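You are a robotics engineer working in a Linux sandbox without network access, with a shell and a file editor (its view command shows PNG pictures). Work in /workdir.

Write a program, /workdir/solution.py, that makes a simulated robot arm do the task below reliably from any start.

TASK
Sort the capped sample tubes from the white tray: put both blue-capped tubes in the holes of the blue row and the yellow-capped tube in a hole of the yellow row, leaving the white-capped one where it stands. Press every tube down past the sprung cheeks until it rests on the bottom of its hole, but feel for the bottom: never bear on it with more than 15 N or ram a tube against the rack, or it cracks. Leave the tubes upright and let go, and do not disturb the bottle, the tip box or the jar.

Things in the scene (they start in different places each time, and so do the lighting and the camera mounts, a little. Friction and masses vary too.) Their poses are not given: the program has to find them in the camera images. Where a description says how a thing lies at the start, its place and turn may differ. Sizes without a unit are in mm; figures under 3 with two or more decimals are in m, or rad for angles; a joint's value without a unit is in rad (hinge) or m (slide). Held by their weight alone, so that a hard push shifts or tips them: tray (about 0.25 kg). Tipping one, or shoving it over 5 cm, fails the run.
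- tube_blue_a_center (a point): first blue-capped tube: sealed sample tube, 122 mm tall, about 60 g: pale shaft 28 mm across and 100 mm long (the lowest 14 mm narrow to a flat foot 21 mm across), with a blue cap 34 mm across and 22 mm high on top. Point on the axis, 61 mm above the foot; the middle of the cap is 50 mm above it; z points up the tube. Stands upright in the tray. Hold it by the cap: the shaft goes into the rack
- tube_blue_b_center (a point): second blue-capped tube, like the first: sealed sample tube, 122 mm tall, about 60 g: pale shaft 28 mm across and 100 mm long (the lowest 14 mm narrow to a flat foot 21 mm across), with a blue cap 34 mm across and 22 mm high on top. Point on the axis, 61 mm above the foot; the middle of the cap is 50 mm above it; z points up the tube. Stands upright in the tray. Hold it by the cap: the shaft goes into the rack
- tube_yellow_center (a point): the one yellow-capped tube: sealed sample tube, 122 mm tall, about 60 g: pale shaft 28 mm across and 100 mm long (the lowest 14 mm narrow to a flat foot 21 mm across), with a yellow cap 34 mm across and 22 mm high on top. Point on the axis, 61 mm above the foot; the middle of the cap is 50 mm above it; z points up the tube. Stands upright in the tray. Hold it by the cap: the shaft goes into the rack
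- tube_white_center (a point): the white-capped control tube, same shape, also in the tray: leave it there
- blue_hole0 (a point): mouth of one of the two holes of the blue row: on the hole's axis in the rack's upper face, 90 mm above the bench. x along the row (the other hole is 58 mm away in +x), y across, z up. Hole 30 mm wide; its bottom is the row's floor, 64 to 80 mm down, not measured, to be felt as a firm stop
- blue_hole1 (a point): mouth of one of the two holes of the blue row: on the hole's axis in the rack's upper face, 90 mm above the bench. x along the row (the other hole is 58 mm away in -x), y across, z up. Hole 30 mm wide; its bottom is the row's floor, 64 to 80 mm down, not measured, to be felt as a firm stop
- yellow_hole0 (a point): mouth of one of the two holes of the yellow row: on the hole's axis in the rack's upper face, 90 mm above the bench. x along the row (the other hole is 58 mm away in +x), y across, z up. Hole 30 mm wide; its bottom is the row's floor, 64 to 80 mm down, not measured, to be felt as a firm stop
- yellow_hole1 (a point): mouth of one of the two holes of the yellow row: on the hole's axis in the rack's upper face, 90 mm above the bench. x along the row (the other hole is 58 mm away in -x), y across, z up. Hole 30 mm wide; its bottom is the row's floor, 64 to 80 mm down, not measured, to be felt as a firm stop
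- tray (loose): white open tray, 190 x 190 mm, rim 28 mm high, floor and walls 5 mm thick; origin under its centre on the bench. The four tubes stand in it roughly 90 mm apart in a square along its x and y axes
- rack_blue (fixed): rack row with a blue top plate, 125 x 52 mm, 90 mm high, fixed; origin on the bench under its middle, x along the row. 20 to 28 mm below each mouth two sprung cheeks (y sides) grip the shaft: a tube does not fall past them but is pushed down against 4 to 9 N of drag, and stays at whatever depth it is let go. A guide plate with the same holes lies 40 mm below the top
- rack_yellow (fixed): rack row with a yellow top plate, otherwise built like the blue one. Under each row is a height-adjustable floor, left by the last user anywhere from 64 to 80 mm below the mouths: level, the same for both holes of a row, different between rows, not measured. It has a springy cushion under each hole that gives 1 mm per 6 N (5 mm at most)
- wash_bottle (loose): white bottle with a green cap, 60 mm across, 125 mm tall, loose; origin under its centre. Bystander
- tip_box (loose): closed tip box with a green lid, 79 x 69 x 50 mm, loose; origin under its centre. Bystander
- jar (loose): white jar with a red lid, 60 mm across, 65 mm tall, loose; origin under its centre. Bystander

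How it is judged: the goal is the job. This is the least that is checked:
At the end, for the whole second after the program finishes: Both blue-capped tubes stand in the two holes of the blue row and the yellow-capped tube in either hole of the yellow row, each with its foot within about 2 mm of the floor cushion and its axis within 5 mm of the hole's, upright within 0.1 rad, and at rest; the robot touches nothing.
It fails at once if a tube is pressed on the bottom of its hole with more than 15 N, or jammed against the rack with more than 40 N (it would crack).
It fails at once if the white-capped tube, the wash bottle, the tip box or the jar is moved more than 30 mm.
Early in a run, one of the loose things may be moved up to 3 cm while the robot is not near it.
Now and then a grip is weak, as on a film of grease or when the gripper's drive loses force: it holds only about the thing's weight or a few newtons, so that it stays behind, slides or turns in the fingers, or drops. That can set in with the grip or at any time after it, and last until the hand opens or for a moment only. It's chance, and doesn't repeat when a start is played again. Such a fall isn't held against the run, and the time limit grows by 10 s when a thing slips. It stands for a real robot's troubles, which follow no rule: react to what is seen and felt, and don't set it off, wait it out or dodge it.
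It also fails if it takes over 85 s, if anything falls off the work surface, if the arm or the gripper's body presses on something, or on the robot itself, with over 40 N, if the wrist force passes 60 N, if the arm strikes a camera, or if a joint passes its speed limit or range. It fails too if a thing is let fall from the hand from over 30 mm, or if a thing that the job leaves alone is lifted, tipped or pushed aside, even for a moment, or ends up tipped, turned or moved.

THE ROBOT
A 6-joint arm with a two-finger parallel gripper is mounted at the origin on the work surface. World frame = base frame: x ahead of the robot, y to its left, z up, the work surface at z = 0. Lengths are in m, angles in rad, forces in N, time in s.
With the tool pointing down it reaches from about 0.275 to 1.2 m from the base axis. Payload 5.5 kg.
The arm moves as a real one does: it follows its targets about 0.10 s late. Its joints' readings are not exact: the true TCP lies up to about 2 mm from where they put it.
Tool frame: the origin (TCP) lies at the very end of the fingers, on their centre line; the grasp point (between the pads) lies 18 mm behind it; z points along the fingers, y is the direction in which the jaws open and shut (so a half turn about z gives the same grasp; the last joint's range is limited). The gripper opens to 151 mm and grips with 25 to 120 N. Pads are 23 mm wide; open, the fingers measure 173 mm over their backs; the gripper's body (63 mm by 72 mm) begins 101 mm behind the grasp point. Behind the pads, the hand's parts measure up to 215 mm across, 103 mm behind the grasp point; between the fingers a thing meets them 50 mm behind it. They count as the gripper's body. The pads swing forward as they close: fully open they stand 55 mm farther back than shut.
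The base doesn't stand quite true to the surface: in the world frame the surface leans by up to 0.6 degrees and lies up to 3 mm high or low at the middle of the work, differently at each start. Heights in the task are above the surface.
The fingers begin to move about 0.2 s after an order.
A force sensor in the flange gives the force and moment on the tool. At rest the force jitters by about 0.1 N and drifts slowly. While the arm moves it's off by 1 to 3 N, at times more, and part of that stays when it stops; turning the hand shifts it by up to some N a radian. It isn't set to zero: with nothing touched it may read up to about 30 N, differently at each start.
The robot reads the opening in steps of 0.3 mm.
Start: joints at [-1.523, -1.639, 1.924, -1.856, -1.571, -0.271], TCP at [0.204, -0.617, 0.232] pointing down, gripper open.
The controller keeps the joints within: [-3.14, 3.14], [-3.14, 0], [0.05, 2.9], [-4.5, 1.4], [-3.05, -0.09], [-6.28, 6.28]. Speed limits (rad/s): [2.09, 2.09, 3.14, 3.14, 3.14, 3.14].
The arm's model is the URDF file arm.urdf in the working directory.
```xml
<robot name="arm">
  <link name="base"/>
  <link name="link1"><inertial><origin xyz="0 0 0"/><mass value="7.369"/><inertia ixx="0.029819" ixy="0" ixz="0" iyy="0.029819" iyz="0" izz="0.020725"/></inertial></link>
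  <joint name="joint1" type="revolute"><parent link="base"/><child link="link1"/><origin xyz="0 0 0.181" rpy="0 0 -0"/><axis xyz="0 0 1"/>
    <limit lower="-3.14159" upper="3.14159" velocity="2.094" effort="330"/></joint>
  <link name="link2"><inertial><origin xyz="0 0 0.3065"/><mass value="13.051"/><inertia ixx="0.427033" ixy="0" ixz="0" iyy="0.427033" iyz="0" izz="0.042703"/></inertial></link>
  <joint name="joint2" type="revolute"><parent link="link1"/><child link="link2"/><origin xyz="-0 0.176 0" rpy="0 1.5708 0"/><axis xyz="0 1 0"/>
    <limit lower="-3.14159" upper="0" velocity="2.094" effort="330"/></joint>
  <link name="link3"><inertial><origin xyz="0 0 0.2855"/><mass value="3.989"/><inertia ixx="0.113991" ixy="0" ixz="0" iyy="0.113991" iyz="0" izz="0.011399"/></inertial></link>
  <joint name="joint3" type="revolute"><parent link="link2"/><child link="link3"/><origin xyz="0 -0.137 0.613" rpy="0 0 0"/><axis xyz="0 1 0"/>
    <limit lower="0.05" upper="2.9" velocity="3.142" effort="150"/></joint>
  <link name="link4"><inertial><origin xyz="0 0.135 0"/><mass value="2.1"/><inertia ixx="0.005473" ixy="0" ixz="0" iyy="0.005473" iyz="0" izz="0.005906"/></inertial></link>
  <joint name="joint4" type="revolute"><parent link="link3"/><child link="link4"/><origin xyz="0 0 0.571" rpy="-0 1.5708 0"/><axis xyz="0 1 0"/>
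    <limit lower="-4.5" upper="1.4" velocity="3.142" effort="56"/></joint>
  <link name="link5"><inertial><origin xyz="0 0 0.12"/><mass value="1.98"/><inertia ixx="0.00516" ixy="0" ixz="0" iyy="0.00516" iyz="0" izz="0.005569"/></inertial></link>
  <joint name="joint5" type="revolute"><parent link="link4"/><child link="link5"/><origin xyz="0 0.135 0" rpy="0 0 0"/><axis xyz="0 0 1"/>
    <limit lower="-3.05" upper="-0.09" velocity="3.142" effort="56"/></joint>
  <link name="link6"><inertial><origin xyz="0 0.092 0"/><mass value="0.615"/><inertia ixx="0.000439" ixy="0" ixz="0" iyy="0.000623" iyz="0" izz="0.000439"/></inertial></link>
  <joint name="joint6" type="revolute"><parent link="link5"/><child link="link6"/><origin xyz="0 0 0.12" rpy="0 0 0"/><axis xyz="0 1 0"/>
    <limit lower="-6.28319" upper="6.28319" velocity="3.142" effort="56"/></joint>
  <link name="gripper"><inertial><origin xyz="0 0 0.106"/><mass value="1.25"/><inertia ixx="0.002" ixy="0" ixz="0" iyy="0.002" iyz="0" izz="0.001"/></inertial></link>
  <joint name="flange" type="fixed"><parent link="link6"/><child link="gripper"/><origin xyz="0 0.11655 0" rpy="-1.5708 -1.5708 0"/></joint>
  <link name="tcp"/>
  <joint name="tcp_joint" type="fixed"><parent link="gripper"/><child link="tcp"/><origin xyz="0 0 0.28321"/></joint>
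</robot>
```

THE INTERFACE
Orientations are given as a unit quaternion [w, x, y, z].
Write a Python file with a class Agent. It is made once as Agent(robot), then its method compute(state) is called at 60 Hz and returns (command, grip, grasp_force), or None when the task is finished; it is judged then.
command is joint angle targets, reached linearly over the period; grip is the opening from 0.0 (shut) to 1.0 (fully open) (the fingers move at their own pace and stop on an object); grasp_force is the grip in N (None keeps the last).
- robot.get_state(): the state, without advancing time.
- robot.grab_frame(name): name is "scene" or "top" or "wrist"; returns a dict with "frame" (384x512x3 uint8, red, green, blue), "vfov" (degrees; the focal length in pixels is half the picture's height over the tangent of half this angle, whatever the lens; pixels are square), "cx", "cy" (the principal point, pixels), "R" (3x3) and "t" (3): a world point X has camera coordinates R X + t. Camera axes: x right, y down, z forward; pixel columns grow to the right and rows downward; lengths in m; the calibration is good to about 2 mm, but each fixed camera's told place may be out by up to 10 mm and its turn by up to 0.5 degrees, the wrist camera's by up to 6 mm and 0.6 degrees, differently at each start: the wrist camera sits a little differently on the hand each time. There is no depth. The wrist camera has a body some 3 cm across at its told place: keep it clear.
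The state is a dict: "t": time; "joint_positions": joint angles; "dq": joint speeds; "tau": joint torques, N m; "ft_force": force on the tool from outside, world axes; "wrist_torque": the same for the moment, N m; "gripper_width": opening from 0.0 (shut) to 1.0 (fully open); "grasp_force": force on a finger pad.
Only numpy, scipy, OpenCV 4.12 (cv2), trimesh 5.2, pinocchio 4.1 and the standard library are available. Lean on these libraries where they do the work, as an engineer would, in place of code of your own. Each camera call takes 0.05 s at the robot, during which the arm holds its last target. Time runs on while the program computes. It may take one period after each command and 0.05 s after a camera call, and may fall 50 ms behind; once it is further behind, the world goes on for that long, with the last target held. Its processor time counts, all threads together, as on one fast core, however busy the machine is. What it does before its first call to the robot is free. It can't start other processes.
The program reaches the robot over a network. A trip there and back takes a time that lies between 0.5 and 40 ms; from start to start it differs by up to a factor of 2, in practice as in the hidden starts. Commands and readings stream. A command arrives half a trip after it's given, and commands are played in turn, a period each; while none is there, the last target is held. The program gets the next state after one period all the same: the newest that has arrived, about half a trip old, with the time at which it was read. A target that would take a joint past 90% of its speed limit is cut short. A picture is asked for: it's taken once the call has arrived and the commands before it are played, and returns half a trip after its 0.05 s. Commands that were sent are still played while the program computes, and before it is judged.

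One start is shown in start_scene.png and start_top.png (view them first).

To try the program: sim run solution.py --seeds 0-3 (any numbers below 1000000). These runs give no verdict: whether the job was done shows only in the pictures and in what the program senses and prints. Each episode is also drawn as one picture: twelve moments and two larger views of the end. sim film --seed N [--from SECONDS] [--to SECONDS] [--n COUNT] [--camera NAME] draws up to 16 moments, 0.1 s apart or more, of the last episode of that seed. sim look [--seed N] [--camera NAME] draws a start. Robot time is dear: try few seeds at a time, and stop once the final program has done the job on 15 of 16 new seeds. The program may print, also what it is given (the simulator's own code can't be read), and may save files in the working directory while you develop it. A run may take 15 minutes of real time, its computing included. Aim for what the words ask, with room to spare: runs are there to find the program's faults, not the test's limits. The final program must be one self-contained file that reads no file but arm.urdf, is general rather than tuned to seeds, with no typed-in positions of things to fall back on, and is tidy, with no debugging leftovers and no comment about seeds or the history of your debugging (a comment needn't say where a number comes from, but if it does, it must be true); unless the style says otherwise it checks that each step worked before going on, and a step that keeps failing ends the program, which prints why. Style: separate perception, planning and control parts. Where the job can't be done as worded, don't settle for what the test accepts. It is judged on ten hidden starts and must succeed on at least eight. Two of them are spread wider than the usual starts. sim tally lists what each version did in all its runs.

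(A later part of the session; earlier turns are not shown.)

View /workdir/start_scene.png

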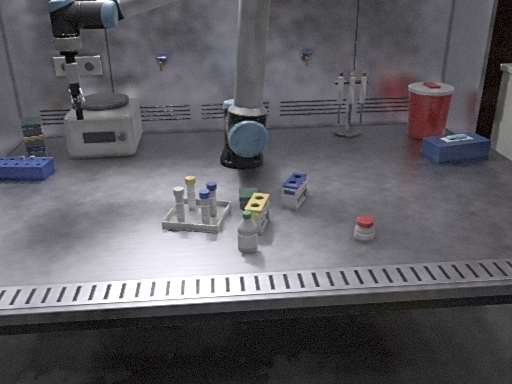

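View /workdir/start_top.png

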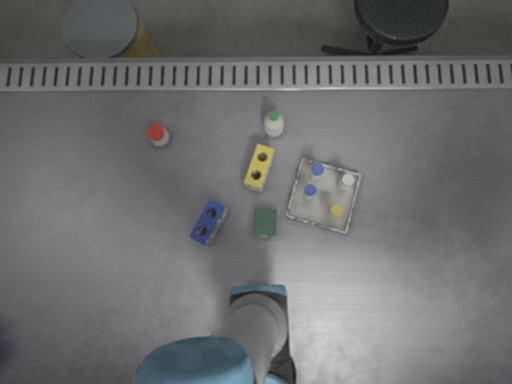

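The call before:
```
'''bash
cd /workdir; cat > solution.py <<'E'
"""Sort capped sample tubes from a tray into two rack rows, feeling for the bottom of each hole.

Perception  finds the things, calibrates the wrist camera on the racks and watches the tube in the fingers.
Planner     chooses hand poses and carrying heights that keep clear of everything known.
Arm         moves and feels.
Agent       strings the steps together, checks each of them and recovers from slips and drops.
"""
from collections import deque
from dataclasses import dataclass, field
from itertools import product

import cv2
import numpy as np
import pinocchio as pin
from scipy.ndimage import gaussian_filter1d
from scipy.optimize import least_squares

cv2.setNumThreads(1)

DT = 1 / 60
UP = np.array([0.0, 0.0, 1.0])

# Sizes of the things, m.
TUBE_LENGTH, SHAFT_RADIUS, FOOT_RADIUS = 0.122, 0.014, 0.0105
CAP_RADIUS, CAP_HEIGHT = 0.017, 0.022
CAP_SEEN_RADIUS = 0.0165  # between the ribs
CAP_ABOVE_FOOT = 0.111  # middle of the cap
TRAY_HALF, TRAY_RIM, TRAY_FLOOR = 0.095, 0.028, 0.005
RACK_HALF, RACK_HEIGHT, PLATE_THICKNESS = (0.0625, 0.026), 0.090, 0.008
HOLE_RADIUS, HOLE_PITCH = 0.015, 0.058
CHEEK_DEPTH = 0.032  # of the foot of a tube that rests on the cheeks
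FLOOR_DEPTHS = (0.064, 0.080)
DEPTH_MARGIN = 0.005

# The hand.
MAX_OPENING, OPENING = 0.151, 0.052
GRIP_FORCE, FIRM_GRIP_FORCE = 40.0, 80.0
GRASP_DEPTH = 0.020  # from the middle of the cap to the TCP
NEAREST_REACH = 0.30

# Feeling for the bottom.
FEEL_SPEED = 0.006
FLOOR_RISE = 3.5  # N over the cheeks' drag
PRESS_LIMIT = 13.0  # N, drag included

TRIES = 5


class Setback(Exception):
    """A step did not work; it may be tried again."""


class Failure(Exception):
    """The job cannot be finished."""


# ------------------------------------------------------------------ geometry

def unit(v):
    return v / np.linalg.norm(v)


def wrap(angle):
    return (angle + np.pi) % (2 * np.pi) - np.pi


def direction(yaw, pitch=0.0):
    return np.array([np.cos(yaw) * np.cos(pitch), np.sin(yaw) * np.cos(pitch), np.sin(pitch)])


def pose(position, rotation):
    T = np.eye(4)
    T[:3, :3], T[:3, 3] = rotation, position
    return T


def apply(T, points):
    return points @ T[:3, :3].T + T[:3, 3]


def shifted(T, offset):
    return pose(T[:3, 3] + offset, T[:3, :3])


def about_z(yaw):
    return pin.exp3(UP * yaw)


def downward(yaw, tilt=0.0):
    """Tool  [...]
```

```text
[(array([ 0.74004376, -0.02672186,  0.125     ]), 0.03), (array([ 0.40584931, -0.03670723,  0.05      ]), 0.05), (array([0.72011799, 0.3389914 , 0.065     ]), 0.03)]
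1.073807483 [ 0.001   0.0024 -0.0009 -0.0043 -0.0002 -0.0094  0.0109] {'blue': Rack(colour='blue', centre=array([0.60189028, 0.20694998, 0.09293924]), yaw=np.float64(0.15221618259772984)), 'yellow': Rack(colour='yellow', centre=array([0.4362869 , 0.14649517, 0.09520809]), yaw=np.float64(0.018561756374232546))}
[(True, array([ 0.4501, -0.311 ,  0.1197])), (True, array([ 0.4232, -0.2085,  0.1194])), (True, array([ 0.4964, -0.2665,  0.1198]))]
True [ 0.4503 -0.312   0.1176]
 first -1.9
   12.0 0.1 0.0   14.6 0.1 -1.2   18.1 0.4 -1.2   23.0 0.4 -1.2True [ 0.4232 -0.2083  0.1178]
 first -1.5
   27.1 -0.1 0.0   29.7 -0.1 0.0   33.3 -1.9 0.0   38.6 -1.3 -2.0True [ 0.4964 -0.2666  0.1192]
 first -0.5
   42.7 0.1 0.0   45.1 0.1 0.0   48.7 0.1 0.0   52.8 0.0 0.0
[(array([ 7.64798462e-01, -4.78748232e-04,  1.25000000e-01]), 0.03), (array([0.42838019, 0.01127031, 0.05      ]), 0.05), (array([0.69669485, 0.35824293, 0.065     ]), 0.03)]
1.2866603870000004 [-0.0038  0.0032  0.0004  0.0012 -0.0008 -0.0079  0.0013] {'blue': Rack(colour='blue', centre=array([0.63923343, 0.07804107, 0.0886926 ]), yaw=np.float64(2.941773864216593)), 'yellow': Rack(colour='yellow', centre=array([0.47068404, 0.13661856, 0.09152515]), yaw=np.float64(0.2277285073896899))}
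[(True, array([ 0.5637, -0.0965,  0.1157])), (True, array([ 0.6098, -0.1412,  0.1158])), (True, array([ 0.6384, -0.0516,  0.1163]))]
True [ 0.5635 -0.0967  0.1147]
 first -1.5
   10.7 0.1 0.0   12.8 0.1 0.0   16.5 0.1 0.8   20.5 0.3 0.0True [ 0.6098 -0.1419  0.1141]
 first -0.7
   24.5 0.0 0.0   26.8 0.1 0.0   30.9 0.2 0.0   34.9 0.2 0.0True [ 0.6384 -0.0515  0.1157]
 first 1.0
   38.5 10.3 0.0
[(array([ 0.74995828, -0.01074611,  0.125     ]), 0.03), (array([ 0.46783295, -0.0450657 ,  0.05      ]), 0.05), (array([0.73685819, 0.32605043, 0.065     ]), 0.03)]
1.1328830540000006 [0.0012 0.0047 0.001  0.0011 0.0023 0.0029 0.0016] {'blue': Rack(colour='blue', centre=array([0.42200552, 0.25710013, 0.08986495]), yaw=np.float64(0.3165493525276628)), 'yellow': Rack(colour='yellow', centre=array([0.47303905, 0.05509975, 0.09038653]), yaw=np.float64(2.8722065297761765))}
[(True, array([ 0.6123, -0.2579,  0.1157])), (True, array([ 0.5595, -0.2153,  0.1154])), (True, array([ 0.5787, -0.3169,  0.1158]))]
True [ 0.6125 -0.2583  0.1141]
 first -1.0
   11.4 0.1 0.0   14.2 -0.1 0.0   17.8 0.5 0.0   21.2 -0.2 4.8True [ 0.5596 -0.2154  0.1137]
 first -0.4
   25.6 -0.2 0.0   28.3 -0.2 0.0   32.1 -1.8 0.0   35.8 -2.0 0.0True [ 0.5785 -0.3171  0.1145]
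 first 1.1
   40.1 0.2 0.0   42.5 -0.1 0.0   46.6 0.2 0.0   51.1 0.0 0.0
```

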